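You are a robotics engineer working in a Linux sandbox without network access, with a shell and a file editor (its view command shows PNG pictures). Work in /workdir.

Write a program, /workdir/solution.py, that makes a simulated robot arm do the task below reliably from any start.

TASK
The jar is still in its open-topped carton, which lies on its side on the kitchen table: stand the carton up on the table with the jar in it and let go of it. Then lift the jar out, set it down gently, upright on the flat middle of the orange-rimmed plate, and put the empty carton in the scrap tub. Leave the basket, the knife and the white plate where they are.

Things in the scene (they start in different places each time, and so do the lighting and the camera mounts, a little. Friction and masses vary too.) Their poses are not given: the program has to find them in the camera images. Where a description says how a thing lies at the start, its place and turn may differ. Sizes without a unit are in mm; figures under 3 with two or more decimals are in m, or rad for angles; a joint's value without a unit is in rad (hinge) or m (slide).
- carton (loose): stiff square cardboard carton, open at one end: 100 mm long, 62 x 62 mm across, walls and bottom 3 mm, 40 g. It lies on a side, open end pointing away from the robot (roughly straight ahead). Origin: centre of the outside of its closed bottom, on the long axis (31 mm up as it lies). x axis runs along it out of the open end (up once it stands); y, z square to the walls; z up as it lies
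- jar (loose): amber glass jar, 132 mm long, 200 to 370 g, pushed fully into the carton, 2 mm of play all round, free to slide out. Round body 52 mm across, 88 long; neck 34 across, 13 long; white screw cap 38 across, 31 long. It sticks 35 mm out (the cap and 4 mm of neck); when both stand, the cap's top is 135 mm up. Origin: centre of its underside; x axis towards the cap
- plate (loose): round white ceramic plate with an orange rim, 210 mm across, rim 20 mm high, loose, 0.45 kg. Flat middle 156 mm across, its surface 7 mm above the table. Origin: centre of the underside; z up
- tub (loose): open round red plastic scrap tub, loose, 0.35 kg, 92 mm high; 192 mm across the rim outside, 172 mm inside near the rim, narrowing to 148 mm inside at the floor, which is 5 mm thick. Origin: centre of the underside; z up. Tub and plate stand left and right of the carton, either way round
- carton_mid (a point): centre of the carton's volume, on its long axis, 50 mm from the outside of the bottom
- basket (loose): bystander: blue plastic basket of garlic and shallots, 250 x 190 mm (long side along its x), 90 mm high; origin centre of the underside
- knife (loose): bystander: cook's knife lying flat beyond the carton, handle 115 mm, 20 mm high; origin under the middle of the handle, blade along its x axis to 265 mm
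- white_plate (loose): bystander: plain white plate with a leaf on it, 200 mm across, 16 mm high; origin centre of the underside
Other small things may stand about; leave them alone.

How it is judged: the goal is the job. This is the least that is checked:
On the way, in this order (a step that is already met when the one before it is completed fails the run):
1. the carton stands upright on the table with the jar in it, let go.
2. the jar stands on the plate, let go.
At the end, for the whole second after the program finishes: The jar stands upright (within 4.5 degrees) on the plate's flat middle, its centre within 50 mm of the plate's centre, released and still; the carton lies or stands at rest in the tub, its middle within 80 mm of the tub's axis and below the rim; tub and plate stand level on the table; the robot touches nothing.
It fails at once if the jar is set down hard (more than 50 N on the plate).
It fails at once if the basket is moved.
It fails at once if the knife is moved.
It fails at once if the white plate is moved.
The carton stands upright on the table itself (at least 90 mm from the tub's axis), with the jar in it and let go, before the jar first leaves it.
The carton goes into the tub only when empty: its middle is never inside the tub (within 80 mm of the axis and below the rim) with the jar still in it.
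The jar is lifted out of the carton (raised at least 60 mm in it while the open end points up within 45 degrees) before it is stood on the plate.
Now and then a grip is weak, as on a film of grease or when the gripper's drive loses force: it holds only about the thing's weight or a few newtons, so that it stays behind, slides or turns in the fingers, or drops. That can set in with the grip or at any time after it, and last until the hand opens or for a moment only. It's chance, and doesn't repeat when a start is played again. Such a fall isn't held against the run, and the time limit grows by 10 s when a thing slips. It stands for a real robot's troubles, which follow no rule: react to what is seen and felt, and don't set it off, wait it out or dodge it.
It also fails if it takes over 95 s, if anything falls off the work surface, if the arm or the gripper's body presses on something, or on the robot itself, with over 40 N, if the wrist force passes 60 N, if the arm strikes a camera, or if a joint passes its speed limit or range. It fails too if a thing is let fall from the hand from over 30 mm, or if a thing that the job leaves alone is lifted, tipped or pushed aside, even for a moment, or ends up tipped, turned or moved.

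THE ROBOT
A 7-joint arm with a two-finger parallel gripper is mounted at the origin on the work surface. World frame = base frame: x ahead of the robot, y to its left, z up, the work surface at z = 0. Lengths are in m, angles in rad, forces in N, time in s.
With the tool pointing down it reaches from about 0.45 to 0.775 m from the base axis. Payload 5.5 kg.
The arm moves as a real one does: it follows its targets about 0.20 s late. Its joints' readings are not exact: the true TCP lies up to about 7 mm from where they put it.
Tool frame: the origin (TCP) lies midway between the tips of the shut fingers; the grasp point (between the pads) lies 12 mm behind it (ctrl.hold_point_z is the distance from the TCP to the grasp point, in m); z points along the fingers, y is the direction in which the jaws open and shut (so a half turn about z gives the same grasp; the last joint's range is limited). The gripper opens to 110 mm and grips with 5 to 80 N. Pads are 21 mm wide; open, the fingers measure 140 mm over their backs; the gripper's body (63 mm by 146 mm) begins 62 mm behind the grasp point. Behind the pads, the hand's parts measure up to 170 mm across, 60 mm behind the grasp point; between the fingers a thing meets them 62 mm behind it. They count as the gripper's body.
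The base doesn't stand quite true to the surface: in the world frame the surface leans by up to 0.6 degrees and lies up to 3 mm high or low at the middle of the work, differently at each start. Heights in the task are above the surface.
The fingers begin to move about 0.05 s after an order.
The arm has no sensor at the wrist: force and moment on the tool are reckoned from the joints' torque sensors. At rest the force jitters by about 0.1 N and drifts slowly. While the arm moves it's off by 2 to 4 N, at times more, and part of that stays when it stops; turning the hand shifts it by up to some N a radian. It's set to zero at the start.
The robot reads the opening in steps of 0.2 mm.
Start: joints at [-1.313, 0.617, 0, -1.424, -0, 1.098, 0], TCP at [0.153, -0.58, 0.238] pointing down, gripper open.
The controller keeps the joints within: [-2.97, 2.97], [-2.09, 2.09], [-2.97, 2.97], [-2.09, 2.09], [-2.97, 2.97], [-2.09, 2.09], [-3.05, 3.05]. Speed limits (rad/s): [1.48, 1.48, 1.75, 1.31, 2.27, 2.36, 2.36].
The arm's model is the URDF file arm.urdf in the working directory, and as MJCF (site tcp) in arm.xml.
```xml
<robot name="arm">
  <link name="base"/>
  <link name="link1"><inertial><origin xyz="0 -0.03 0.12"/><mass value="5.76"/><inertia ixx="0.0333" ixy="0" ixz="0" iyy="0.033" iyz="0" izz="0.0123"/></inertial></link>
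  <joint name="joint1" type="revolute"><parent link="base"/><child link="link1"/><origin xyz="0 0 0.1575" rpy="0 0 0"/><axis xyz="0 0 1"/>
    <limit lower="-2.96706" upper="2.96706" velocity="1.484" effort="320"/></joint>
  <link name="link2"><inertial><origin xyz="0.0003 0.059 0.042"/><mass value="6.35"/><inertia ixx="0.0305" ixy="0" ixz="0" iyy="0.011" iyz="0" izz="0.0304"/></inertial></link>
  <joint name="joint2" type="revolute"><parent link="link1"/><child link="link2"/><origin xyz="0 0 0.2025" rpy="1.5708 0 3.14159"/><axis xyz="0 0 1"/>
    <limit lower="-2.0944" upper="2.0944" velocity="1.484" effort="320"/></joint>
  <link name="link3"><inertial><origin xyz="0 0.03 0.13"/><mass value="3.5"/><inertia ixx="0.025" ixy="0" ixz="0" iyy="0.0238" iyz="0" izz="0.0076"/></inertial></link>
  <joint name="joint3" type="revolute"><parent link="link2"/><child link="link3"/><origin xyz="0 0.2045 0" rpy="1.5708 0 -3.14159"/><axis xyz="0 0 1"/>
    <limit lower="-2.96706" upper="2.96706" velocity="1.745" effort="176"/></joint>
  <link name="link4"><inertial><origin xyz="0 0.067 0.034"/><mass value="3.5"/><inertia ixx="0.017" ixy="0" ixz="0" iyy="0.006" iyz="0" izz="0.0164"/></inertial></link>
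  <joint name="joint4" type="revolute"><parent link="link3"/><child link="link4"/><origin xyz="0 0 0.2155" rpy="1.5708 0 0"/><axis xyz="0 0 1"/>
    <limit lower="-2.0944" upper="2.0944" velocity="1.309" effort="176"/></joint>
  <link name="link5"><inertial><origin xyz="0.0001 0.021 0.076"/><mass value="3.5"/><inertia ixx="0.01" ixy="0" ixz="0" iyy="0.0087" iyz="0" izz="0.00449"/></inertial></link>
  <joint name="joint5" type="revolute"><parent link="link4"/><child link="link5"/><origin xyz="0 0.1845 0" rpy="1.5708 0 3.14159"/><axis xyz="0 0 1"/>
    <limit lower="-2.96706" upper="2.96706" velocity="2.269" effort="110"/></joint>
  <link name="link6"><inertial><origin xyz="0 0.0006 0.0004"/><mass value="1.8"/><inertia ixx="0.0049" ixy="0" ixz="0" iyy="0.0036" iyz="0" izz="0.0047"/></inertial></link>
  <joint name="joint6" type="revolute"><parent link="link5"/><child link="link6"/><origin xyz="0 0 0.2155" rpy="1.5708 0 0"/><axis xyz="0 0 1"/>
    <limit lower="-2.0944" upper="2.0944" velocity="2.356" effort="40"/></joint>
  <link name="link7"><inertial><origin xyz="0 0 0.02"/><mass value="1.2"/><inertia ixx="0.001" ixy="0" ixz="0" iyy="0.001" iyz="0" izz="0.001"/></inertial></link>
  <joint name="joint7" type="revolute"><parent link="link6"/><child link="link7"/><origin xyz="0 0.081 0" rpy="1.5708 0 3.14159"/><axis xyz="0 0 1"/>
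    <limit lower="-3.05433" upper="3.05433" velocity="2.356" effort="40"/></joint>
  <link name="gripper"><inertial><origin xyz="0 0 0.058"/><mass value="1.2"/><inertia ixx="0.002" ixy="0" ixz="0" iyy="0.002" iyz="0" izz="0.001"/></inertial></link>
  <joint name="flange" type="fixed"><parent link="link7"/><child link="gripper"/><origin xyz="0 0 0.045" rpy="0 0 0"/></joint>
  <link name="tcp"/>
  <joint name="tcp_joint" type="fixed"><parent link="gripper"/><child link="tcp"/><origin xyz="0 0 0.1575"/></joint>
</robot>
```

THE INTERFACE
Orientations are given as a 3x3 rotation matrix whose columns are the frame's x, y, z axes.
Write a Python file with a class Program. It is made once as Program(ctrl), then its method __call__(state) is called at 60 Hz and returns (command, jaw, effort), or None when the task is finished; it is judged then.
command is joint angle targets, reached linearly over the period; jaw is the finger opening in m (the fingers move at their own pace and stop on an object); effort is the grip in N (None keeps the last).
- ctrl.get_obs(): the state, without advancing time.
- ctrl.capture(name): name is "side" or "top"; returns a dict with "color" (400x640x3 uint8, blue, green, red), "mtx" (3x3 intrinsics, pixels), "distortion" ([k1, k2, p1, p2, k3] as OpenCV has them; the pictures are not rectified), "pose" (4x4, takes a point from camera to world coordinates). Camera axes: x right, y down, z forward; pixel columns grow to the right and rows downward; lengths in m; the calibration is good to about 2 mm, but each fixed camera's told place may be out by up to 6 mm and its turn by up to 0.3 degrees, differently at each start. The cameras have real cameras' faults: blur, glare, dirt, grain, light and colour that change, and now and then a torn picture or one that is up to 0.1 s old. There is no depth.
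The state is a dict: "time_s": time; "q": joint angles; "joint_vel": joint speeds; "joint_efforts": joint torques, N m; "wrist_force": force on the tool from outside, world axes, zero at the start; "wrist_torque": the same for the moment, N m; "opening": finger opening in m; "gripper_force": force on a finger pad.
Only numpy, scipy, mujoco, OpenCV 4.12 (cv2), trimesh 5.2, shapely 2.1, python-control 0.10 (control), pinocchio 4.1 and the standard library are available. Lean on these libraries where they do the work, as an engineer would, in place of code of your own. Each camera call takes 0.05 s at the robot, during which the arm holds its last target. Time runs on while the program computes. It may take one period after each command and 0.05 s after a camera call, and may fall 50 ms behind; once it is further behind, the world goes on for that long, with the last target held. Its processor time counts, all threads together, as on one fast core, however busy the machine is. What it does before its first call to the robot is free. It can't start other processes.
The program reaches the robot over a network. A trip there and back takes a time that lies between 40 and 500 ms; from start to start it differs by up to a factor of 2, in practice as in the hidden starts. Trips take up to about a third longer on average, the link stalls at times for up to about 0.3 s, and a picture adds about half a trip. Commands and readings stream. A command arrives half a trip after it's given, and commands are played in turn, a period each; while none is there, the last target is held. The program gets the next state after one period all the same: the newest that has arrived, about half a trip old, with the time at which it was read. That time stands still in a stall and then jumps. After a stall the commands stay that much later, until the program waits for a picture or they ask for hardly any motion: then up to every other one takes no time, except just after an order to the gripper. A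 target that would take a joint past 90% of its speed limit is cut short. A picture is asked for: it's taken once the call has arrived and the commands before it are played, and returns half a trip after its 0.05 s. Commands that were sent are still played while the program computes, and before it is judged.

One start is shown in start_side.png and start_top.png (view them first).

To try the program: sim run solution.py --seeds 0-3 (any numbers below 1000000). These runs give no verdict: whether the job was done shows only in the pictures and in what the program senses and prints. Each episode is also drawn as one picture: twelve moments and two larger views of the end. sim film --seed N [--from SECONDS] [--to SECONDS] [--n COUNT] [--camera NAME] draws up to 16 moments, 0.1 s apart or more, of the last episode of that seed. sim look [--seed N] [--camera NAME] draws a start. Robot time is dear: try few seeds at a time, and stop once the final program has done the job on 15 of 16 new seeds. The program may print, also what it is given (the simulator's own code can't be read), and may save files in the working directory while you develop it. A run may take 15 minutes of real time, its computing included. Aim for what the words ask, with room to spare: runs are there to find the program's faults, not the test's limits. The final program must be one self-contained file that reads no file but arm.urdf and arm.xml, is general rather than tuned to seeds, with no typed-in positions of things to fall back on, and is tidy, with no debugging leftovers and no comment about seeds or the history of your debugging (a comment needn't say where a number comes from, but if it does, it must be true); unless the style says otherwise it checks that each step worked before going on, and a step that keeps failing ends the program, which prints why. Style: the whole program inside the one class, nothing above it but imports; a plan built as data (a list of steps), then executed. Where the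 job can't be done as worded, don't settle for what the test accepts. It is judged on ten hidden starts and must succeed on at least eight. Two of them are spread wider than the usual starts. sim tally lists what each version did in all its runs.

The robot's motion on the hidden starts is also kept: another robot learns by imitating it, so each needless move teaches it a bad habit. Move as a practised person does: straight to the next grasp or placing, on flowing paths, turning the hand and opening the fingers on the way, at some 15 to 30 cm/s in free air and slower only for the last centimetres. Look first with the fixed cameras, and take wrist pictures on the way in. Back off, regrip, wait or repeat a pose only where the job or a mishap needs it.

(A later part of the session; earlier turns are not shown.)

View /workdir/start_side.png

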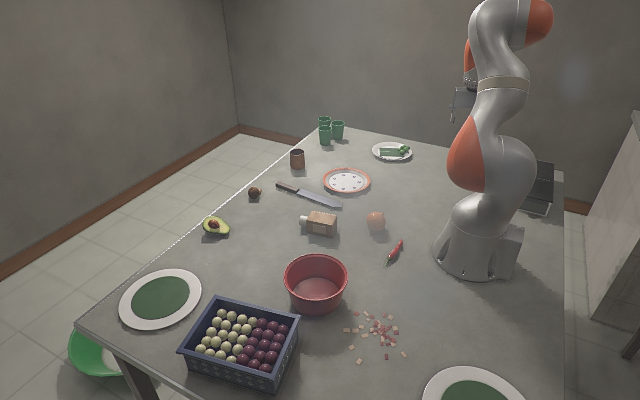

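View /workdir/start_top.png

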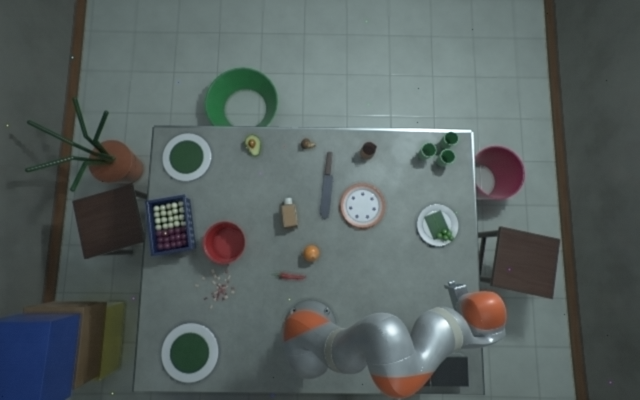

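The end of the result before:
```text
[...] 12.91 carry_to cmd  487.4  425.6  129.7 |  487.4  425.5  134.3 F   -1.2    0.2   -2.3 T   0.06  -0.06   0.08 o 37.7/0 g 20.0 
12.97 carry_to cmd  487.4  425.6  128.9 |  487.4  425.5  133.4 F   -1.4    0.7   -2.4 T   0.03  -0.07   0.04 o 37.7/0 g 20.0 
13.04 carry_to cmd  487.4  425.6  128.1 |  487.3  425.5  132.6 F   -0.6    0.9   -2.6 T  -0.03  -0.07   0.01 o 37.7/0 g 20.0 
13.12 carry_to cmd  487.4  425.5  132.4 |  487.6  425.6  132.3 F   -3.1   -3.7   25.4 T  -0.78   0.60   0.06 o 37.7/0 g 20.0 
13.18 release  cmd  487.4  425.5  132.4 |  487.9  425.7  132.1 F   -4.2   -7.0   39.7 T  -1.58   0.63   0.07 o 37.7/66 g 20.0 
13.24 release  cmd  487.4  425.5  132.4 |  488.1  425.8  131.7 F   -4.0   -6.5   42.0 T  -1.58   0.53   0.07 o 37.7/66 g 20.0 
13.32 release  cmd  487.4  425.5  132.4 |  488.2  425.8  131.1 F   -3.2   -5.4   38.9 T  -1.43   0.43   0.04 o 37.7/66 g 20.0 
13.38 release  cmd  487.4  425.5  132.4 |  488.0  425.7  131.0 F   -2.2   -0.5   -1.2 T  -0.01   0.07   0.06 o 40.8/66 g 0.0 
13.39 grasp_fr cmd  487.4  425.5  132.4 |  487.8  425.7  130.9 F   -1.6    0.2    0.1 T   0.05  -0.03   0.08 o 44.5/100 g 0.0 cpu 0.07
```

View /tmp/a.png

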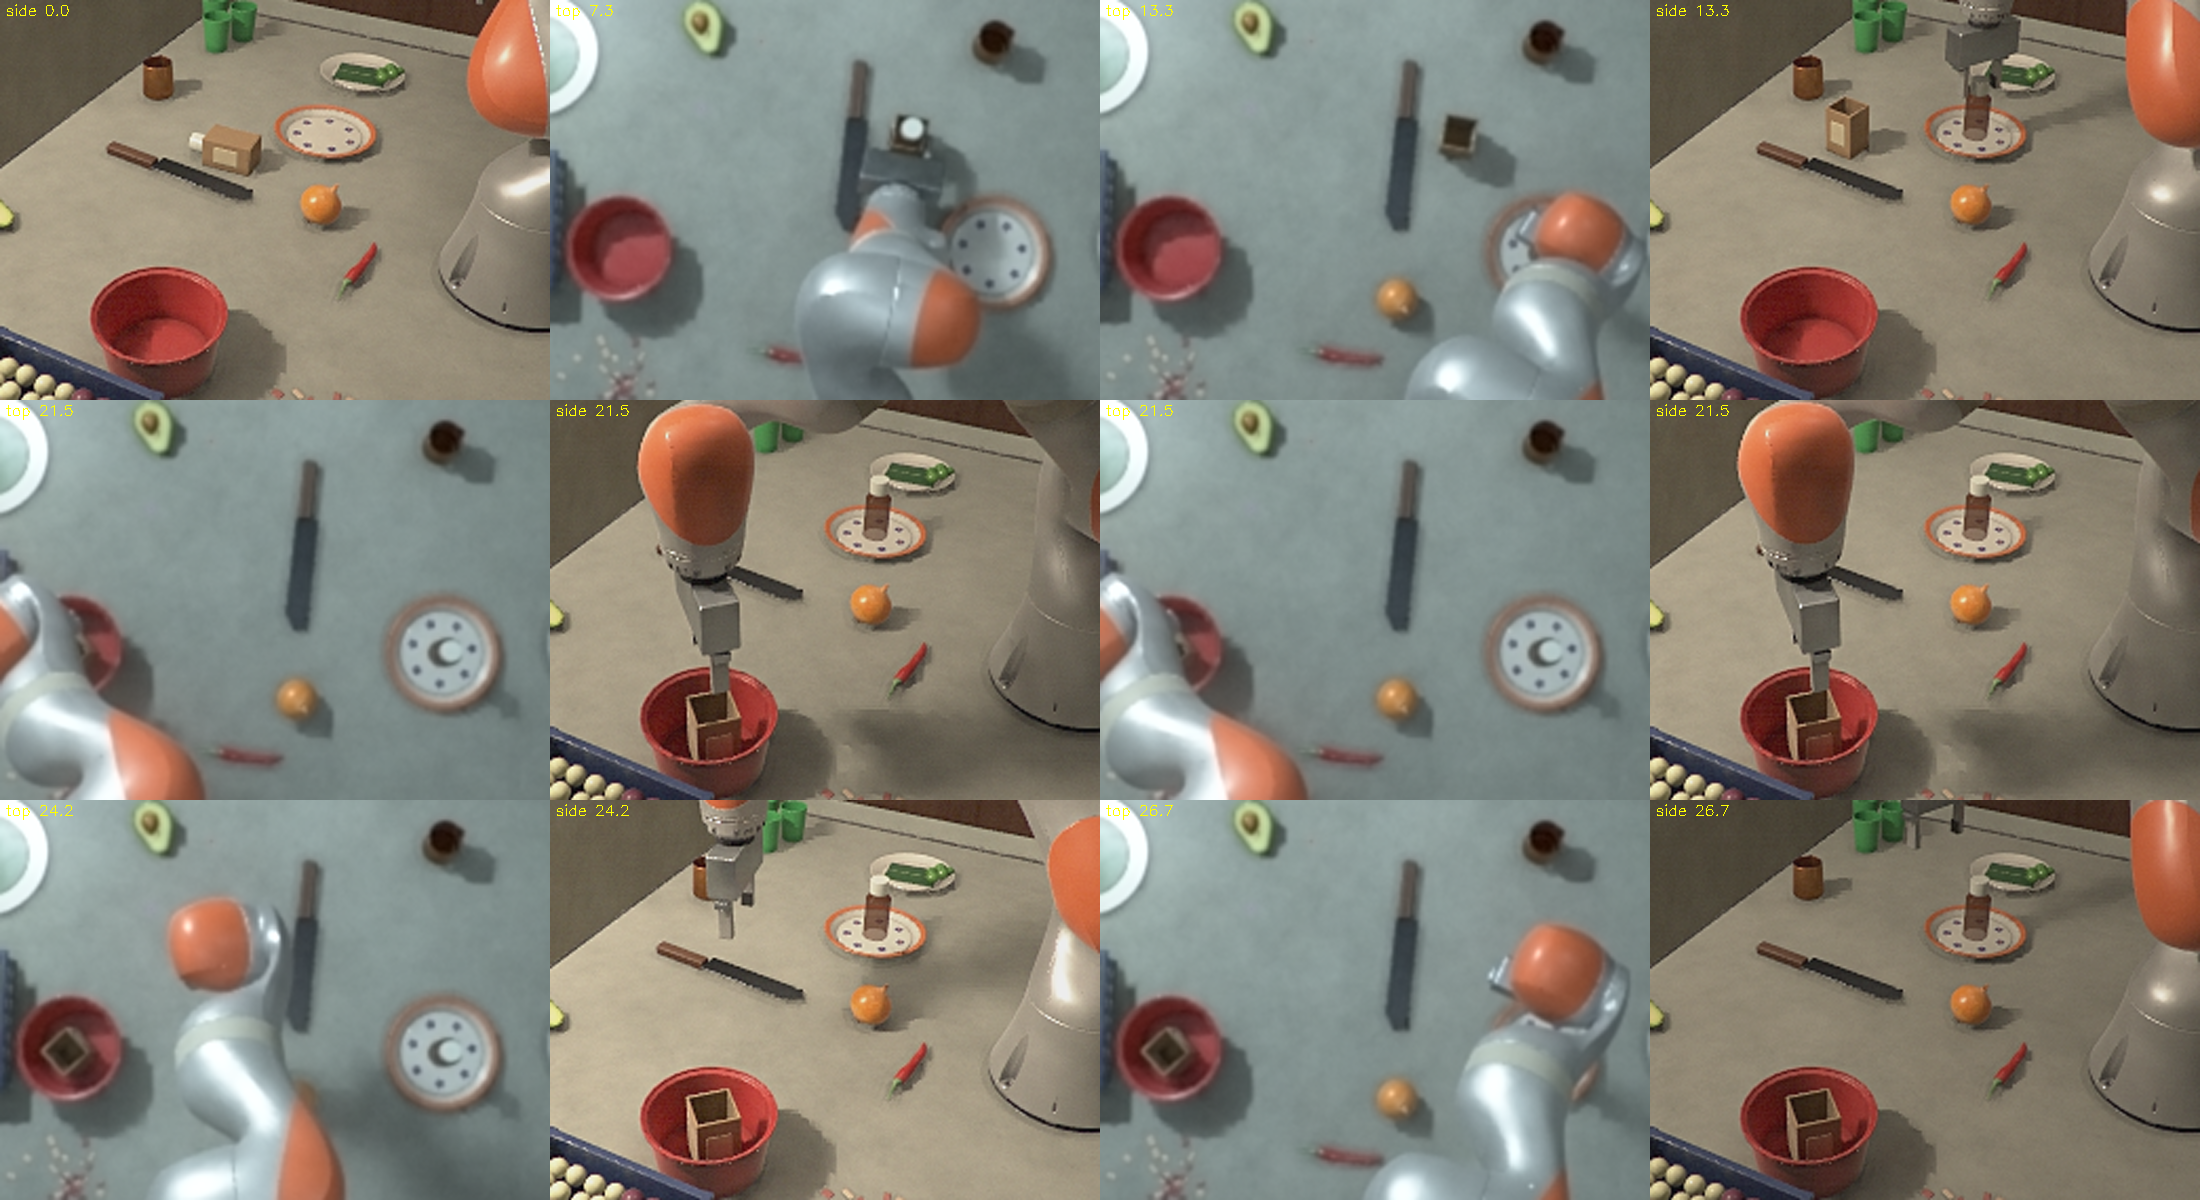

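```bash
cd /workdir; cat > dev/tub.py <<'E'
from off import *
rows=[]
for id,k in (('99731906',5),('99731906',9),('99828090',5),('99644130',5),('99710611',5)):
    log,pics=pickle.load(open(glob.glob('data/run_*%s.pkl'%id)[0],'rb'))
    o={n:d for n,d,_,_ in pics[:2]};p=mk(o);p.q=Q0;p._find_at_start()
    o.update({n:d for n,d,_,_ in pics[k:k+2]});p.q=pics[k][3];p._look()
    r=[]
    for v in p.views:
        u=p._project(v,np.r_[p.tub,.05]).astype(int);c=lambda a:cv2.resize(a[u[1]-35:u[1]+35,u[0]-35:u[0]+35].astype('f4'),None,fx=3,fy=3,interpolation=0)
        g=lambda a:np.dstack([c(a)]*3)
        r+=[c(o[v.name]['color']),g(v.tones[...,1]*255),g(v.tones[...,2]*500+50),g(v.evidence[...,0]*127+127)]
    rows.append(np.hstack(r))
    pl=np.r_[p.tub,p._azimuth(p.tub),p.UP];print(p._score(p.shapes['carton'],pl)*1e4,p._agreement(p.shapes['carton'],pl))
cv2.imwrite('/tmp/a.png',np.vstack(rows).clip(0,255).astype('u1'))
E
python dev/tub.py
```

View /tmp/a.png

```text
-50.28266740457594 -0.5942036218249688
-54.71085648530837 -0.4259240335816107
7.319569828671782 0.1169144581144071
2.445940702027253 0.04112641118689621
15.980128111203767 0.23034340757969976
```

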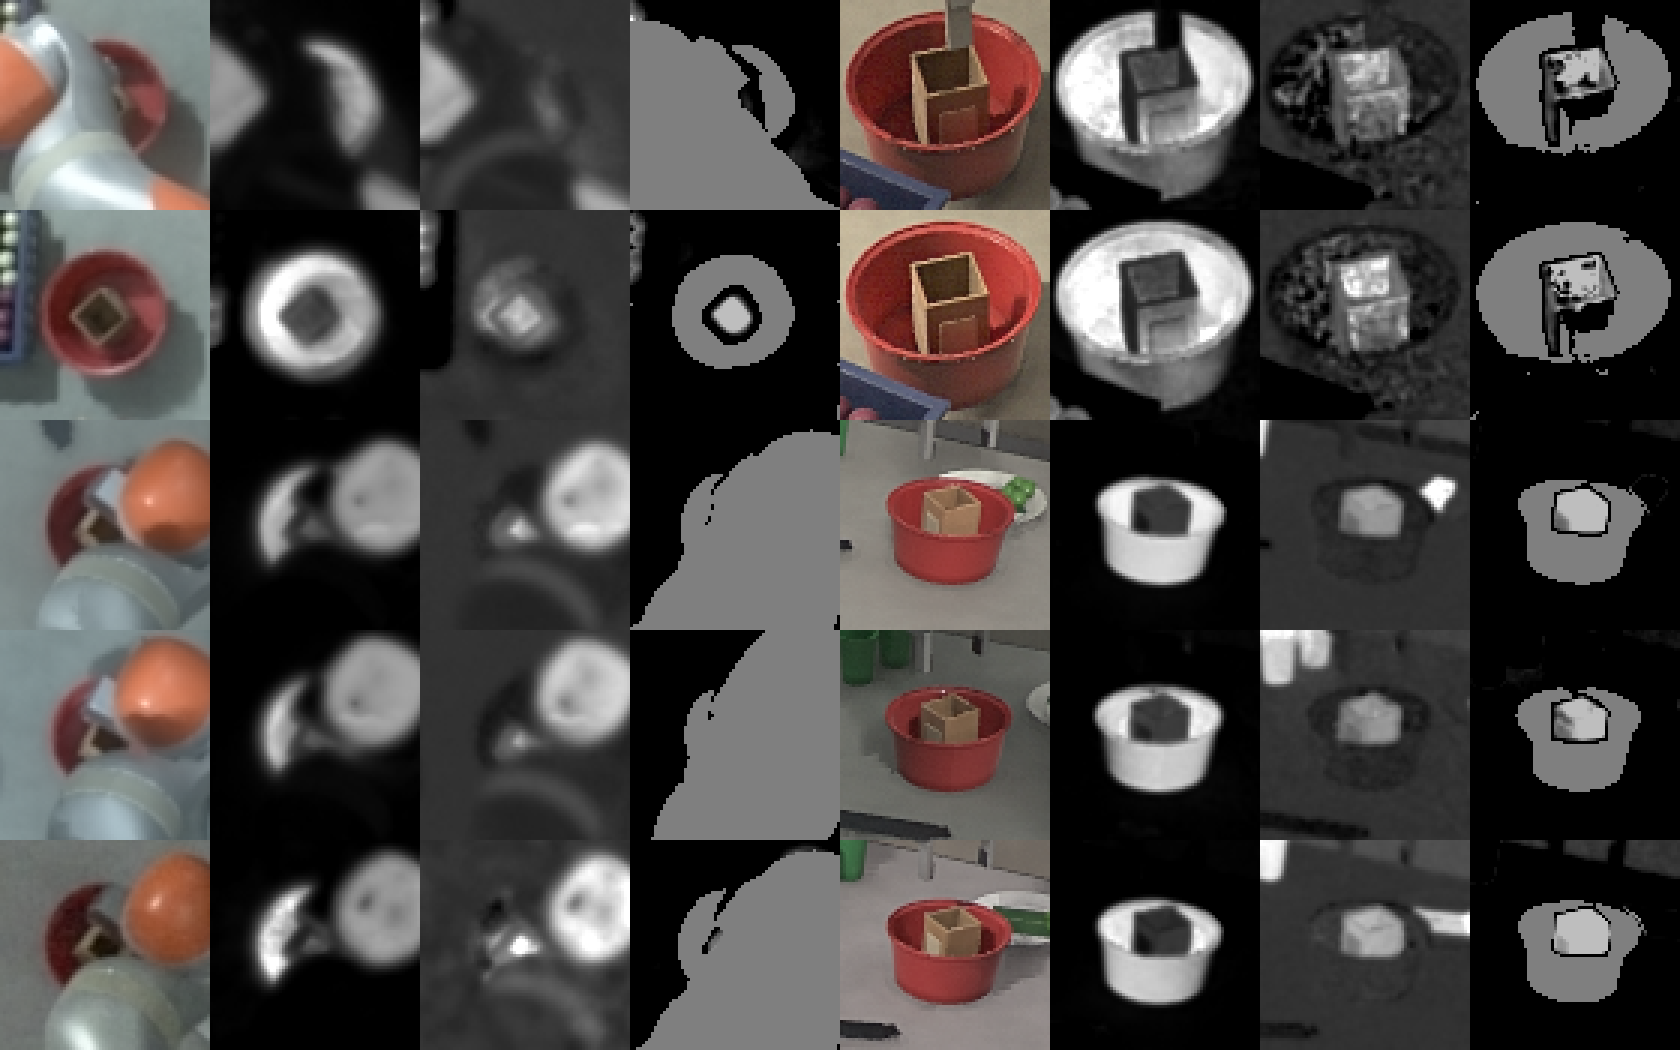

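```bash
cd /workdir; cat > dev/ed.py <<'E'
s=open('/workdir/solution.py').read()
def R(a,b):
    global s
    assert s.count(a)==1,(s.count(a),a); s=s.replace(a,b); open('/workdir/solution.py','w').write(s)
E
PYTHONPATH=dev python - <<'E'
from ed import R
R('''            card *= 0.75 - 0.25 * before.evidence[..., self.CARD]
''','''            card *= 1 - np.maximum(before.evidence[..., self.CARD], 0) / 2
''')
R('''ramp(redder + yellower, 0.06, 0.2))
        in_sight = np.where((red > 0.5) | self._arm_mask(view, light.shape), 0, 1).astype(np.float32)
''','''ramp(redder + yellower, 0.06, 0.2))
            # The tub's red bleeds into whatever is in it, so there only the change in colour counts.
            card = np.where(before.tub, 0.5 + 0.5 * ramp(yellower, 0.04, 0.12) * ramp(redder, -0.08, -0.2), card)
            glass[before.tub] = 0.5
            hidden = self._arm_mask(view)
        else:
            hidden = self._arm_mask(view) | (red > 0.5)
        in_sight = (~hidden).astype(np.float32)
''')
R('''    def _arm_mask(self, view, size):''','''    def _arm_mask(self, view):''')
R('mask = np.zeros(size, np.uint8)','mask = np.zeros(view.tones.shape[:2], np.uint8)')
R('''            self.background[view.name] = SimpleNamespace(tones=tones, evidence=evidence)''',
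'''            tub = self._mask(view, self.shapes["tub"], np.r_[self.tub, 0, self.UP], 3) & (tones[..., 1] > 0.2)
            self.background[view.name] = SimpleNamespace(tones=tones, evidence=evidence, tub=tub > 0)''')
R('''        self.shapes = {"carton": box, "jar": jar, "packed carton": box + cap}''',
'''        tub = [(self.SEEN, self._cylinder(0, self.TUB.rim, self.TUB.radius), 0)]
        self.shapes = {"carton": box, "jar": jar, "packed carton": box + cap, "tub": tub}''')
R('''    # The efforts are low enough for a thing to slide in the pads before it presses hard on anything.
''','')
R('gap=0.080, effort=22.0','gap=0.080, effort=18.0')
R('gap=0.085, effort=20.0','gap=0.085, effort=13.0')
R('''    TOUCH_FORCE = 5.0
''','''    TOUCH_FORCE = 5.0
    LANDING_GRIP = 0.55    # share of the grip kept for landing, so that a load slides before it presses hard
''')
R('''self.pose[2] < touch_below:
''','''self.pose[2] < touch_below:
                if self.grip is not None:
                    self.effort = max(self.LANDING_GRIP * self.grip.effort, 5.0)
''')
R('''        for self.q in np.linspace(self.q, self.state["q"], 4)[1:]:
            yield self._command()
        self.pose = self._hand_pose(self.q, self.pose[3])
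''','''        self.pose = self._hand_pose(self.state["q"], self.pose[3]) - [0, 0, 0.001 * (self.grip is not None), 0, 0]
        for self.q in np.linspace(self.q, self._inverse(self.pose, self.q)[0], 4)[1:]:
            yield self._command()
''')
R('self._landing(end, 0.028, 0.012)','self._landing(end, 0.028, 0.014)')
R('''self.place["carton"]) > 4e-4''','''self.place["carton"]) > 1e-3''')
E
python dev/tub.py
cat > dev/mkinj.py <<'E'
import sys
# usage: name  tag:index:delay ...   opens the fingers for a moment `delay` s into the index-th action `tag`
ev=[(a.split(':')[0],int(a.split(':')[1]),float(a.split(':')[2])) for a in sys.argv[2:]]
open('dev/%s.py'%sys.argv[1],'w').write(open('solution.py').read()+open('dev/logger.py').read()+'''
    def _inject(s,r):
        for tag,i,delay in %r:
            ts=[t for t,g in s._ev if g==tag]
            if len(ts)==i+1 and s.tag==tag and s.grip is not None and 0<s.state['time_s']-ts[i]-delay<0.3: return r[0],s.grip.width+.012,r[2]
        return r
'''%ev)
E
python dev/mkinj.py injA turn_upright:0:0.9 carry_to:0:1.7 carry_to:2:1.1
sim run dev/injA.py --seeds 3,7,8
```

```text
74.92242934346531 0.6850999462440566
126.09312541018575 0.8057180033335137
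63.197908694924344 0.5991582675173733
59.70645464363189 0.5631102383630977
68.67277303391556 0.6314570145494454
seed 3: ran (15.54 s, 0.25 s of it while the program computed)
  peaks (forces smoothed over 0.04 s; joint_speed as a share of its limit): {'wrist_N': 5.5, 'joint_speed': 0.66}
  printed:
    log 15650962630
    5.5 s, stand the carton up: the load slipped out of the fingers
    8.3 s, find the things: the jar is not seen
    10.9 s, find the things: the jar is not seen
    12.3 s, find the things: the jar is not seen
    13.9 s, find the things: the jar is not seen
    Stopping: could not find the things in 4 tries.
      0.0:survey 0.0:grasp_to_turn 4.0:turn_upright 5.5:survey 8.3:survey 10.9:survey 12.3:survey
seed 7: ran (16.2 s, 0.36 s of it while the program computed)
  peaks (forces smoothed over 0.04 s; joint_speed as a share of its limit): {'wrist_N': 13.23, 'joint_speed': 0.63}
  printed:
    log 15650898789
    5.7 s, stand the carton up: the load slipped out of the fingers
    8.5 s, find the things: the jar is not seen
    11.4 s, find the things: the jar is not seen
    13.1 s, find the things: the jar is not seen
    14.5 s, find the things: the jar is not seen
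    Stopping: could not find the things in 4 tries.
      0.0:survey 0.0:grasp_to_turn 4.2:turn_upright 5.7:survey 8.5:survey 11.4:survey 13.1:survey
seed 8: ran (47.07 s, 0.16 s of it while the program computed)
  peaks (forces smoothed over 0.04 s; joint_speed as a share of its limit): {'wrist_N': 17.15, 'joint_speed': 0.7}
  printed:
    log 15651165035
    6.0 s, stand the carton up: the load slipped out of the fingers
     found {'carton': [0.605, -0.062, 0.199, 0.0], 'jar': [0.605, -0.062, 0.199, 0.0]} True
     upright z 73.5 table 2.6 shift [0.7 4.9] views 1 [ 0.652 -0.08  -0.122  1.571]
    18.8 s, put the jar on the plate: the load slipped out of the fingers
     found {'carton': [0.647, -0.074, 3.171, 1.571], 'jar': [0.655, -0.077, 3.171, 1.571]} True
     landed jar dz -0.8
     jar agreement 0.33
    33.0 s, put the carton in the tub: the load slipped out of the fingers
     jar agreement 0.28
     jar agreement 0.35
     found {'carton': [0.662, 0.162, 0.275, 1.571], 'jar': [0.452, -0.357, 2.62, 1.571]} False
     landed carton dz 0.2
     jar agreement 0.08
     tub score 69.1
    Done: the jar stands on the plate and the carton is in the tub.
      0.0:survey 0.0:grasp_to_turn 4.4:turn_upright 6.0:survey 8.9:grasp_to_turn 12.2:turn_upright 15.7:check_upright 15.7:release 16.1:grasp_from_above 18.2:carry_to 18.8:survey 21.2:grasp_from_above 24.4:carry_to 27.9:release 28.2:check_jar_on_plate 28.2:grasp_from_above 31.3:carry_to 33.0:survey 36.8:grasp_from_above 40.8:carry_to 44.1:release 44.4:withdraw 45.3:check_carton_in_tub
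seed 3 drawn, picture: /workdir/pics/film_20_3.png
seed 7 drawn, picture: /workdir/pics/film_20_7.png
seed 8 drawn, picture: /workdir/pics/film_20_8.png
3 run
```

```bash
cd /workdir; python dev/pics.py 50962630 0; cp /tmp/a.png /tmp/b.png; python dev/pics.py 50898789 0; python -c "
import cv2,numpy as np;cv2.imwrite('/tmp/a.png',np.vstack([cv2.imread('/tmp/%s.png'%k)[:400] for k in 'ba']))"
```

View /tmp/a.png

```text
14
12
```

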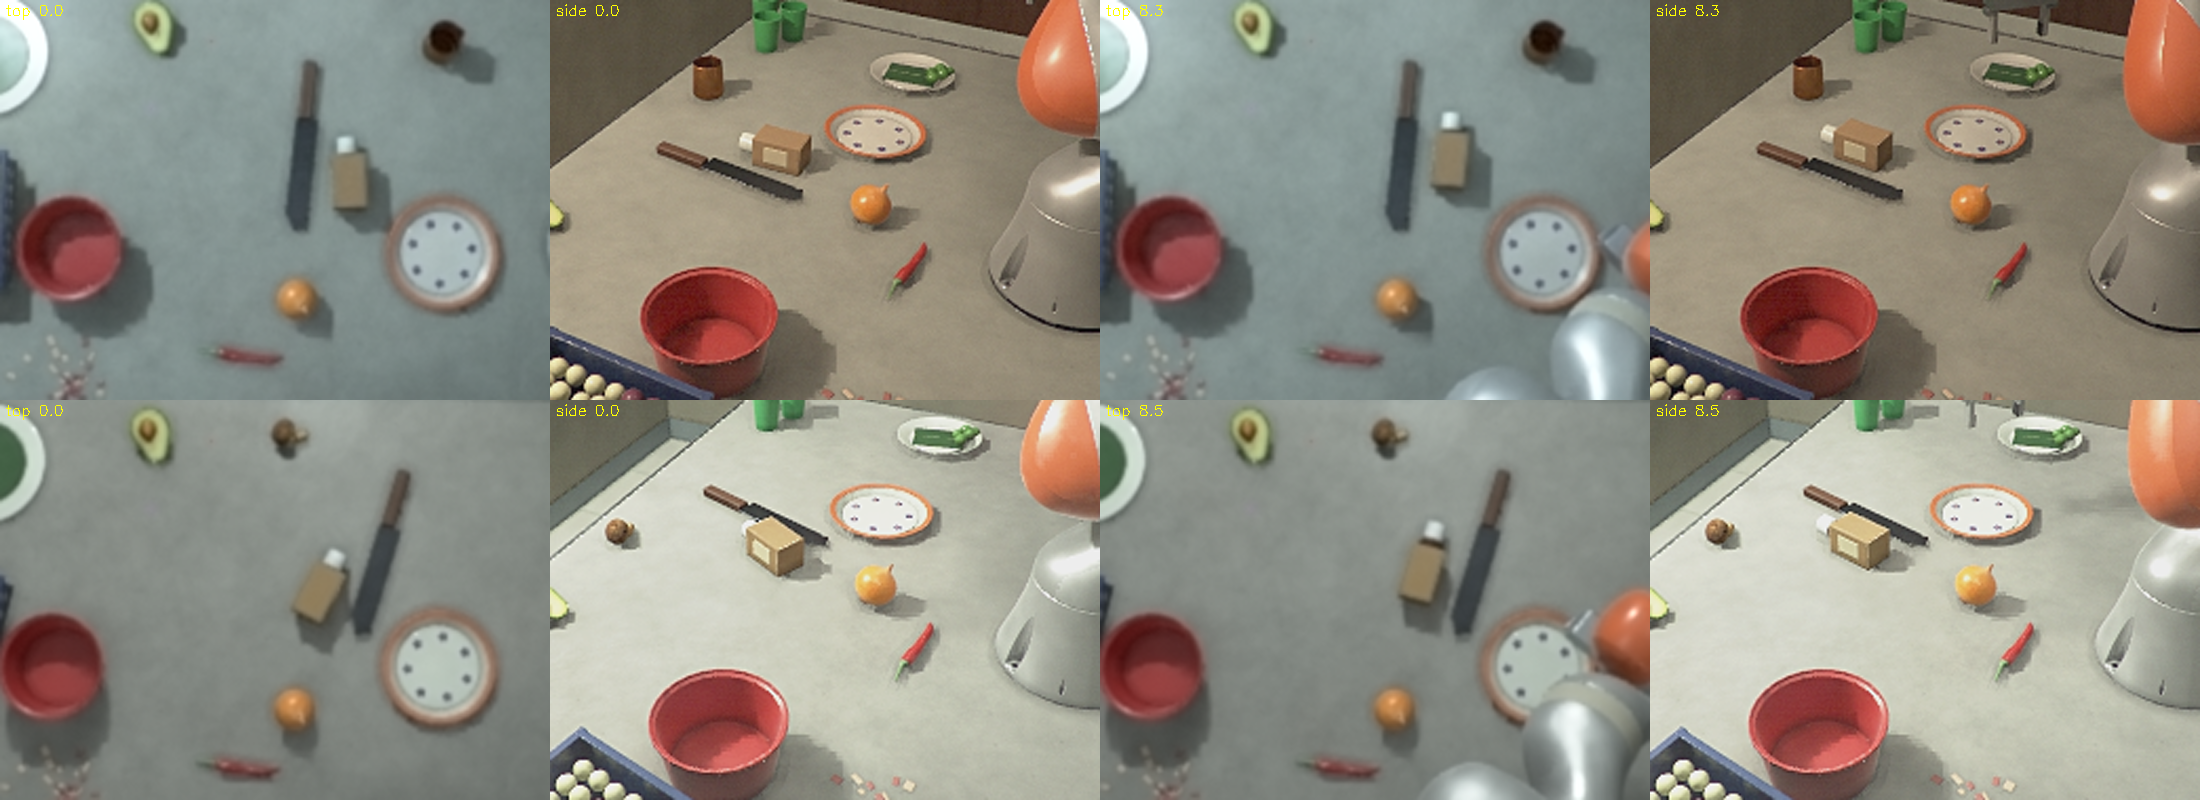

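```bash
cd /workdir; PYTHONPATH=dev python - <<'E'
from ed import R
R('''            ends = [carton, carton + [0, 0, np.pi, 0]]
            cap, top = self.shapes["packed carton"][1:], self.views[:1]
            ends = [self._fit(cap, end, (0, 1), top)[0] if carton[3] else end for end in ends]
            end = max(ends, key=lambda end: self._agreement(cap, end, top))
            packed = self._agreement(cap, end, top) > 0.2 and np.linalg.norm(end[:2] - carton[:2]) < 0.015
            if packed:
                carton[2], jar = end[2], end
            elif self._jar_delivered() and self._jar_in_place():
                jar = self.place["jar"]
            else:
''','''            packed = False
            if self._jar_delivered() and self._jar_in_place():
                jar = self.place["jar"]
            elif (jar := self._jar_inside(carton)) is not None:
                carton[2], packed = jar[2], True
            else:
''')
R('''    def _update_carton(self):''','''    def _jar_inside(self, carton):
        """The jar's place if its cap shows at the carton's mouth (lying, it may have slid out a way), or None."""
        cap, top = self.shapes["packed carton"][1:], self.views[:1]
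        if carton[3] == self.UP:
            jar, _ = self._fit(cap, carton, (0, 1), top)
            if np.linalg.norm(jar[:2] - carton[:2]) > 0.018:
                return None
        else:
            jar = max((np.r_[carton[:2] + slide * self._unit(yaw), yaw, 0]
                       for yaw in (carton[2], carton[2] + np.pi) for slide in np.arange(0, 0.065, 0.005)),
                      key=lambda place: self._score(cap, place))
        return jar if self._agreement(cap, jar, top) > 0.2 else None

    def _update_carton(self):''')
R('(steepest, 0.4), (1, -1))','(steepest, 0.4, 0.2), (1, -1))')
R('side * (self.UP - lean)]','side * min(self.UP - lean, self.MAX_TILT)]')
R('self.UP - pitch < 1.2','self.UP - pitch < self.MAX_TILT')
R('''    TOUCH_FORCE = 5.0
''','''    MAX_TILT = 1.18        # any flatter and the wrist comes too near the table
    TOUCH_FORCE = 5.0
''')
R('''        others = [(centre, size, top) for centre, size, top in self._obstacles(name)
                  if not np.allclose(centre, self.place[name][:2], atol=0.02)]
''','''        others = self._obstacles(*(self.place if self.packed else [name]))
''')
R('''self._obstacles("jar" if self.packed else name):
            if not np.array_equal(centre, self.place[name][:2]):
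                for share in (1, 0.85):
                    cost += 8 * np.maximum(size + 0.11 - np.linalg.norm(share * spots - centre, axis=1), 0)
''','''self._obstacles(*(self.place if self.packed else [name])):
            for share in (1, 0.85):    # room for the hand, which ends up on the base's side of the spot
                cost += 8 * np.maximum(size + 0.11 - np.linalg.norm(share * spots - centre, axis=1), 0)
''')
R('def _obstacles(self, without=None)','def _obstacles(self, *without)')
R('self.place.keys() - {without}','self.place.keys() - without')
E
python dev/mkinj.py injA turn_upright:0:1.25 carry_to:0:2.2 carry_to:2:1.5
sim run dev/injA.py --seeds 3,7,9,10
```

```text
seed 3: ran (30.87 s, 0.08 s of it while the program computed)
  peaks (forces smoothed over 0.04 s; joint_speed as a share of its limit): {'wrist_N': 18.49, 'joint_speed': 0.7}
  printed:
    log 15816779450
    5.8 s, stand the carton up: the load slipped out of the fingers
     found {'carton': [0.647, -0.101, 0.128, 0.0], 'jar': [0.672, -0.098, 0.128, 0.0]} True
     upright z 75.5 table 1.3 shift [0.3 7.1] views 1 [ 0.699 -0.095 -0.135  1.571]
     landed jar dz 6.8
     jar agreement 0.58
     landed carton dz -2.9
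     jar agreement 0.13
     tub score 69.9
    Done: the jar stands on the plate and the carton is in the tub.
      0.0:survey 0.0:grasp_to_turn 4.0:turn_upright 5.8:survey 8.9:grasp_to_turn 12.2:turn_upright 15.8:check_upright 15.8:release 16.2:grasp_from_above 18.2:carry_to 21.0:release 21.1:check_jar_on_plate 21.1:grasp_from_above 23.9:carry_to 28.2:release 28.4:withdraw 29.3:check_carton_in_tub
seed 7: ran (16.45 s, 0.38 s of it while the program computed)
  peaks (forces smoothed over 0.04 s; joint_speed as a share of its limit): {'wrist_N': 13.23, 'joint_speed': 0.69}
  printed:
    log 15816629809
    6.1 s, stand the carton up: the load slipped out of the fingers
    9.1 s, find the things: the jar is not seen
    11.8 s, find the things: the jar is not seen
    13.3 s, find the things: the jar is not seen
    14.7 s, find the things: the jar is not seen
    Stopping: could not find the things in 4 tries.
      0.0:survey 0.0:grasp_to_turn 4.2:turn_upright 6.1:survey 9.1:survey 11.8:survey 13.3:survey
seed 9: ran (32.89 s, 0.92 s of it while the program computed)
  peaks (forces smoothed over 0.04 s; joint_speed as a share of its limit): {'wrist_N': 17.21, 'joint_speed': 0.7}
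  printed:
    log 15816756923
    6.3 s, stand the carton up: the load slipped out of the fingers
     found {'carton': [0.631, 0.086, 0.252, 0.0], 'jar': [0.655, 0.092, 0.252, 0.0]} True
     upright z 80.9 table 1.8 shift [-8.8 -0.4] views 1 [0.648 0.115 0.175 1.571]
    21.3 s, put the jar on the plate: the load slipped out of the fingers
     found {'carton': [0.643, 0.112, 0.758, 1.571], 'jar': [0.306, -0.191, 1.507, 0.0]} False
    23.9 s, stand the jar up if it has fallen: there is no way to grasp the jar
     found {'carton': [0.641, 0.111, 0.26, 1.571], 'jar': [0.306, -0.191, 1.514, 0.0]} False
    27.1 s, stand the jar up if it has fallen: there is no way to grasp the jar
     found {'carton': [0.643, 0.112, 0.771, 1.571], 'jar': [0.305, -0.191, 1.511, 0.0]} False
    28.9 s, stand the jar up if it has fallen: there is no way to grasp the jar
     found {'carton': [0.641, 0.11, 0.233, 1.571], 'jar': [0.306, -0.191, 1.511, 0.0]} False
    30.7 s, stand the jar up if it has fallen: there is no way to grasp the jar
    Stopping: could not stand the jar up if it has fallen in 4 tries.
      0.0:survey 0.0:grasp_to_turn 4.4:turn_upright 6.3:survey 9.5:grasp_to_turn 13.0:turn_upright 16.0:check_upright 16.0:release 16.4:grasp_from_above 18.4:carry_to 21.3:survey 23.9:grasp_to_turn 23.9:survey 27.1:grasp_to_turn 27.1:survey 28.9:grasp_to_turn 28.9:survey 30.7:grasp_to_turn
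seed 10: ran (32.77 s, 0.52 s of it while the program computed)
  peaks (forces smoothed over 0.04 s; joint_speed as a share of its limit): {'wrist_N': 18.62, 'joint_speed': 0.7}
  printed:
    log 15816873361
    6.4 s, stand the carton up: the load slipped out of the fingers
     found {'carton': [0.628, 0.107, 0.211, 0.0], 'jar': [0.638, 0.109, 0.211, 0.0]} True
     upright z 69.5 table 1.8 shift [ 5.8 -0.1] views 1 [0.643 0.144 0.221 1.571]
    22.8 s, put the jar on the plate: the load slipped out of the fingers
    25.1 s, find the things: the jar is not seen
    27.9 s, find the things: the jar is not seen
    29.6 s, find the things: the jar is not seen
    31.0 s, find the things: the jar is not seen
    Stopping: could not find the things in 4 tries.
      0.0:survey 0.0:grasp_to_turn 4.3:turn_upright 6.4:survey 9.7:grasp_to_turn 13.4:turn_upright 17.5:check_upright 17.5:release 17.9:grasp_from_above 20.0:carry_to 22.8:survey 25.1:survey 27.9:survey 29.6:survey
seed 3 drawn, picture: /workdir/pics/film_24_3.png
seed 7 drawn, picture: /workdir/pics/film_24_7.png
seed 9 drawn, picture: /workdir/pics/film_24_9.png
seed 10 drawn, picture: /workdir/pics/film_24_10.png
4 run
```

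```bash
cd /workdir; cat > dev/rows.py <<'E'
import sys,pickle,glob,cv2,numpy as np
rows=[]
for a in sys.argv[1:]:
    id,k=a.split(':');log,pics=pickle.load(open(glob.glob('data/run_*%s.pkl'%id)[0],'rb'))
    for n,d,i,q in pics[int(k):][:2]:
        im=d['color'][110:310,170:445] if n=='top' else d['color'][120:350,200:516]
        im=cv2.resize(im,(550,400),interpolation=cv2.INTER_CUBIC); cv2.putText(im,'%s %s %.1f'%(id,n,log[i][0]['time_s']),(5,15),0,.5,(0,255,255)); rows.append(im)
while len(rows)%4: rows.append(rows[0]*0)
cv2.imwrite('/tmp/a.png',np.vstack([np.hstack(rows[i:i+4]) for i in range(0,len(rows),4)]))
E
python dev/rows.py 6629809:2 6756923:-2 6873361:-2 6779450:-2; sim film --seed 9 --from 20.2 --to 22.6 --n 12;  sim film --seed 10 --from 21.8 --to 24.2 --n 12; python dev/trace.py 6779450 4 19.6 21.4
```

View /tmp/a.png

```text
picture: /workdir/pics/part_0_9.png
picture: /workdir/pics/part_1_10.png
19.60 carry_to cmd  548.5 -223.6  217.6 |  605.6 -185.4  243.1 F   -1.5   -0.7   -4.3 T  -0.08  -0.01   0.05 o 38.0/0 g 12.8 
19.68 carry_to cmd  533.5 -232.2  210.5 |  589.8 -197.1  236.1 F    0.1    0.1   -2.8 T  -0.01  -0.05   0.00 o 38.0/0 g 12.8 
19.73 carry_to cmd  518.3 -240.3  203.4 |  577.3 -205.8  230.4 F    0.0    0.1   -3.8 T  -0.01  -0.08  -0.01 o 38.0/0 g 12.8 
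19.80 carry_to cmd  502.8 -247.9  196.1 |  562.8 -215.4  223.6 F   -0.6    1.0   -4.1 T   0.05  -0.03  -0.03 o 38.0/0 g 12.8 
19.87 carry_to cmd  487.1 -254.9  188.8 |  548.0 -224.4  216.7 F    0.9   -0.2   -2.6 T   0.00  -0.07  -0.02 o 38.0/0 g 12.8 
19.94 carry_to cmd  471.2 -261.4  181.5 |  531.5 -233.8  209.0 F   -1.1   -0.3   -3.0 T  -0.02   0.02   0.02 o 38.0/0 g 12.8 
20.00 carry_to cmd  455.8 -267.1  174.2 |  518.6 -240.5  203.0 F   -0.6    0.2   -2.9 T  -0.02  -0.03   0.01 o 38.0/0 g 12.8 
20.06 carry_to cmd  443.3 -271.2  167.6 |  505.5 -247.0  196.8 F   -0.8    0.5   -5.1 T  -0.04  -0.07   0.00 o 38.0/0 g 12.8 
20.13 carry_to cmd  436.1 -273.4  162.2 |  488.2 -254.8  188.8 F   -0.7   -1.4   -4.0 T  -0.12  -0.02   0.05 o 38.0/0 g 12.8 
20.20 carry_to cmd  433.9 -274.1  157.8 |  473.1 -261.0  181.7 F   -2.0   -1.6   -4.3 T  -0.14   0.08   0.06 o 38.0/0 g 12.9 
20.27 carry_to cmd  433.7 -274.2  153.8 |  459.7 -266.0  174.9 F   -2.3   -1.7   -4.5 T  -0.14   0.11   0.03 o 38.0/0 g 12.9 
20.33 carry_to cmd  433.6 -274.2  149.8 |  449.4 -269.5  168.9 F   -4.0   -1.0   -3.3 T  -0.08   0.26   0.05 o 38.1/0 g 7.1 
20.40 carry_to cmd  433.7 -274.2  145.8 |  442.6 -271.6  163.6 F   -1.7   -0.4   -4.4 T  -0.06   0.08  -0.00 o 38.1/0 g 7.1 
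20.48 carry_to cmd  433.6 -274.2  142.0 |  438.2 -272.9  158.3 F   -0.9   -0.7   -5.3 T  -0.12  -0.03   0.01 o 38.1/50 g 7.1 
20.54 carry_to cmd  433.6 -274.1  138.9 |  436.1 -273.5  153.9 F   -0.9   -1.1   -1.2 T  -0.10   0.04   0.05 o 38.6/50 g 0.0 
20.60 carry_to cmd  433.6 -274.1  136.9 |  435.1 -273.8  150.3 F   -0.4   -0.8   -0.9 T  -0.06  -0.02   0.02 o 46.3/50 g 0.0 
20.68 carry_to cmd  433.6 -274.1  135.8 |  434.4 -274.0  146.0 F   -1.2   -0.1   -0.7 T  -0.02   0.05   0.04 o 49.4/50 g 0.0 
20.73 carry_to cmd  433.6 -274.1  135.0 |  434.1 -274.1  143.0 F   -1.9   -0.6   -0.2 T  -0.02   0.10   0.06 o 49.9/0 g 0.0 
20.81 carry_to cmd  433.6 -274.1  134.2 |  433.8 -274.1  140.0 F   -0.9   -0.4   -1.6 T  -0.06   0.02   0.05 o 50.0/0 g 0.0 
20.87 carry_to cmd  433.6 -274.1  133.4 |  433.7 -274.2  138.3 F   -0.9   -1.0   -0.1 T  -0.21   0.11   0.01 o 40.9/0 g 0.4 
20.93 carry_to cmd  433.7 -274.3  135.1 |  433.8 -274.4  136.9 F   -1.4   -2.3   11.1 T  -0.42   0.31   0.00 o 37.8/0 g 7.2 
21.00 release  cmd  433.8 -274.3  136.1 |  433.8 -274.5  135.9 F   -1.9   -2.0   14.3 T  -0.43   0.39   0.01 o 37.8/66 g 7.2 
21.07 release  cmd  433.8 -274.3  136.1 |  433.9 -274.5  135.1 F   -2.1   -2.3   14.2 T  -0.46   0.37   0.02 o 37.8/66 g 7.2 
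21.13 grasp_fr cmd  433.8 -274.3  136.1 |  433.7 -274.3  135.1 F   -0.7    0.2   -1.3 T  -0.01   0.01   0.02 o 46.9/100 g 0.0 cpu 0.08
```

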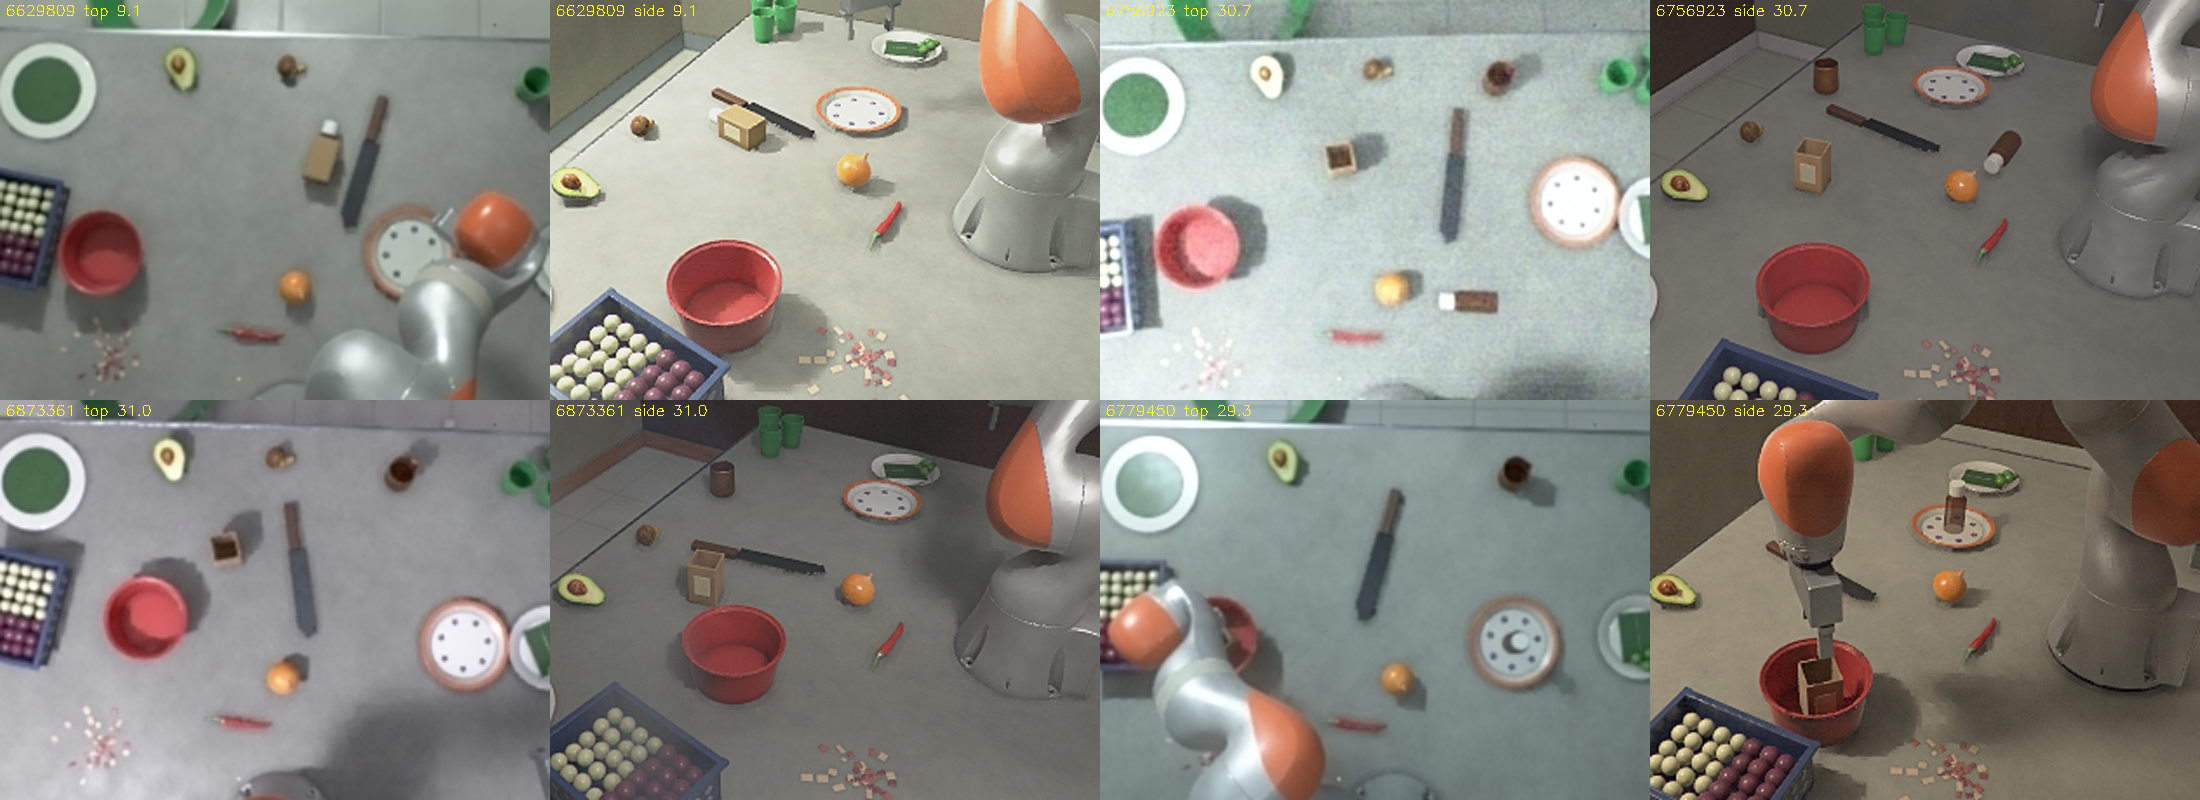

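View /workdir/pics/part_1_10.png

```bash
cd /workdir; cat > dev/rep.py <<'E'
from off import *
def load(id,k):
    log,pics=pickle.load(open(glob.glob('data/run_*%s.pkl'%id)[0],'rb'))
    o={n:d for n,d,_,_ in pics[:2]};p=mk(o);p.q=Q0;p._find_at_start()
    o.update({n:d for n,d,_,_ in pics[k:][:2]});p.q=pics[k][3];p._look();return p,o
if __name__=='__main__':
    p,o=load('6629809',2);c=p._locate('carton');print(c)
    cap=p.shapes['packed carton'][1:]
    for s in np.arange(0,.04,.005): print(s,[round(p._agreement(cap,np.r_[c[:2]+s*p._unit(y),y,0],[v]),2) for y in (c[2],c[2]+np.pi) for v in p.views])
    v=p.views[0];u=p._project(v,np.r_[c[:2]+.085*p._unit(c[2]),.04]).astype(int);print(v.tones[u[1]-6:u[1]+7,u[0]].T,v.ambient[u[1],u[0]],v.evidence[u[1]-6:u[1]+7,u[0],2])
E
python dev/rep.py
```

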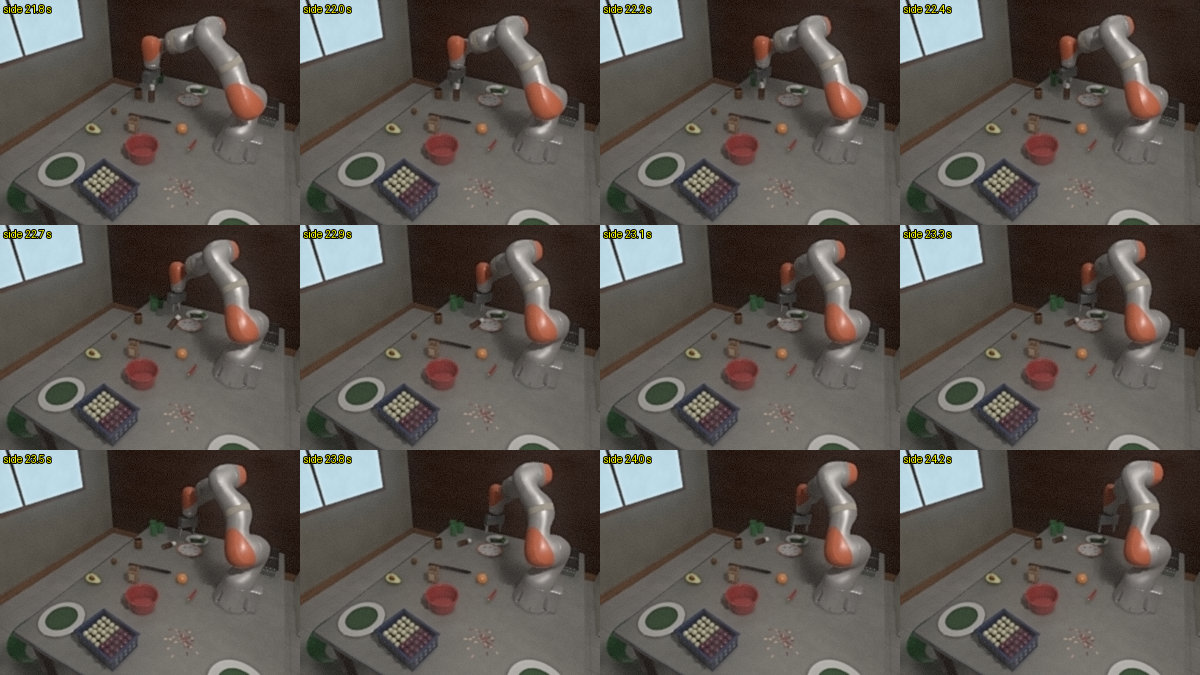

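```text
[ 0.642 -0.055  2.838  0.   ]
0.0 [np.float64(-0.91), np.float64(-0.81), np.float64(-0.29), np.float64(-0.42)]
0.005 [np.float64(-0.89), np.float64(-0.77), np.float64(-0.13), np.float64(-0.36)]
0.01 [np.float64(-0.85), np.float64(-0.74), np.float64(0.03), np.float64(-0.29)]
0.015 [np.float64(-0.78), np.float64(-0.71), np.float64(0.15), np.float64(-0.22)]
0.02 [np.float64(-0.68), np.float64(-0.68), np.float64(0.2), np.float64(-0.16)]
0.025 [np.float64(-0.58), np.float64(-0.67), np.float64(0.16), np.float64(-0.11)]
0.03 [np.float64(-0.47), np.float64(-0.65), np.float64(0.09), np.float64(-0.07)]
0.035 [np.float64(-0.37), np.float64(-0.62), np.float64(0.01), np.float64(-0.04)]
[[-0.624 -0.588 -0.538 -0.492 -0.432 -0.383 -0.347 -0.307 -0.271 -0.218
  -0.146 -0.08  -0.036]
 [ 0.091  0.06   0.041  0.027  0.019  0.017  0.014  0.007  0.005  0.004
   0.003  0.004  0.003]
 [ 0.149  0.094  0.053  0.032  0.021  0.012  0.01   0.012  0.009  0.005
   0.004  0.002  0.   ]] -0.024999976 [-1.    -1.    -1.    -1.    -1.    -1.    -1.    -1.    -1.    -0.973
 -0.733 -0.469 -0.295]
```

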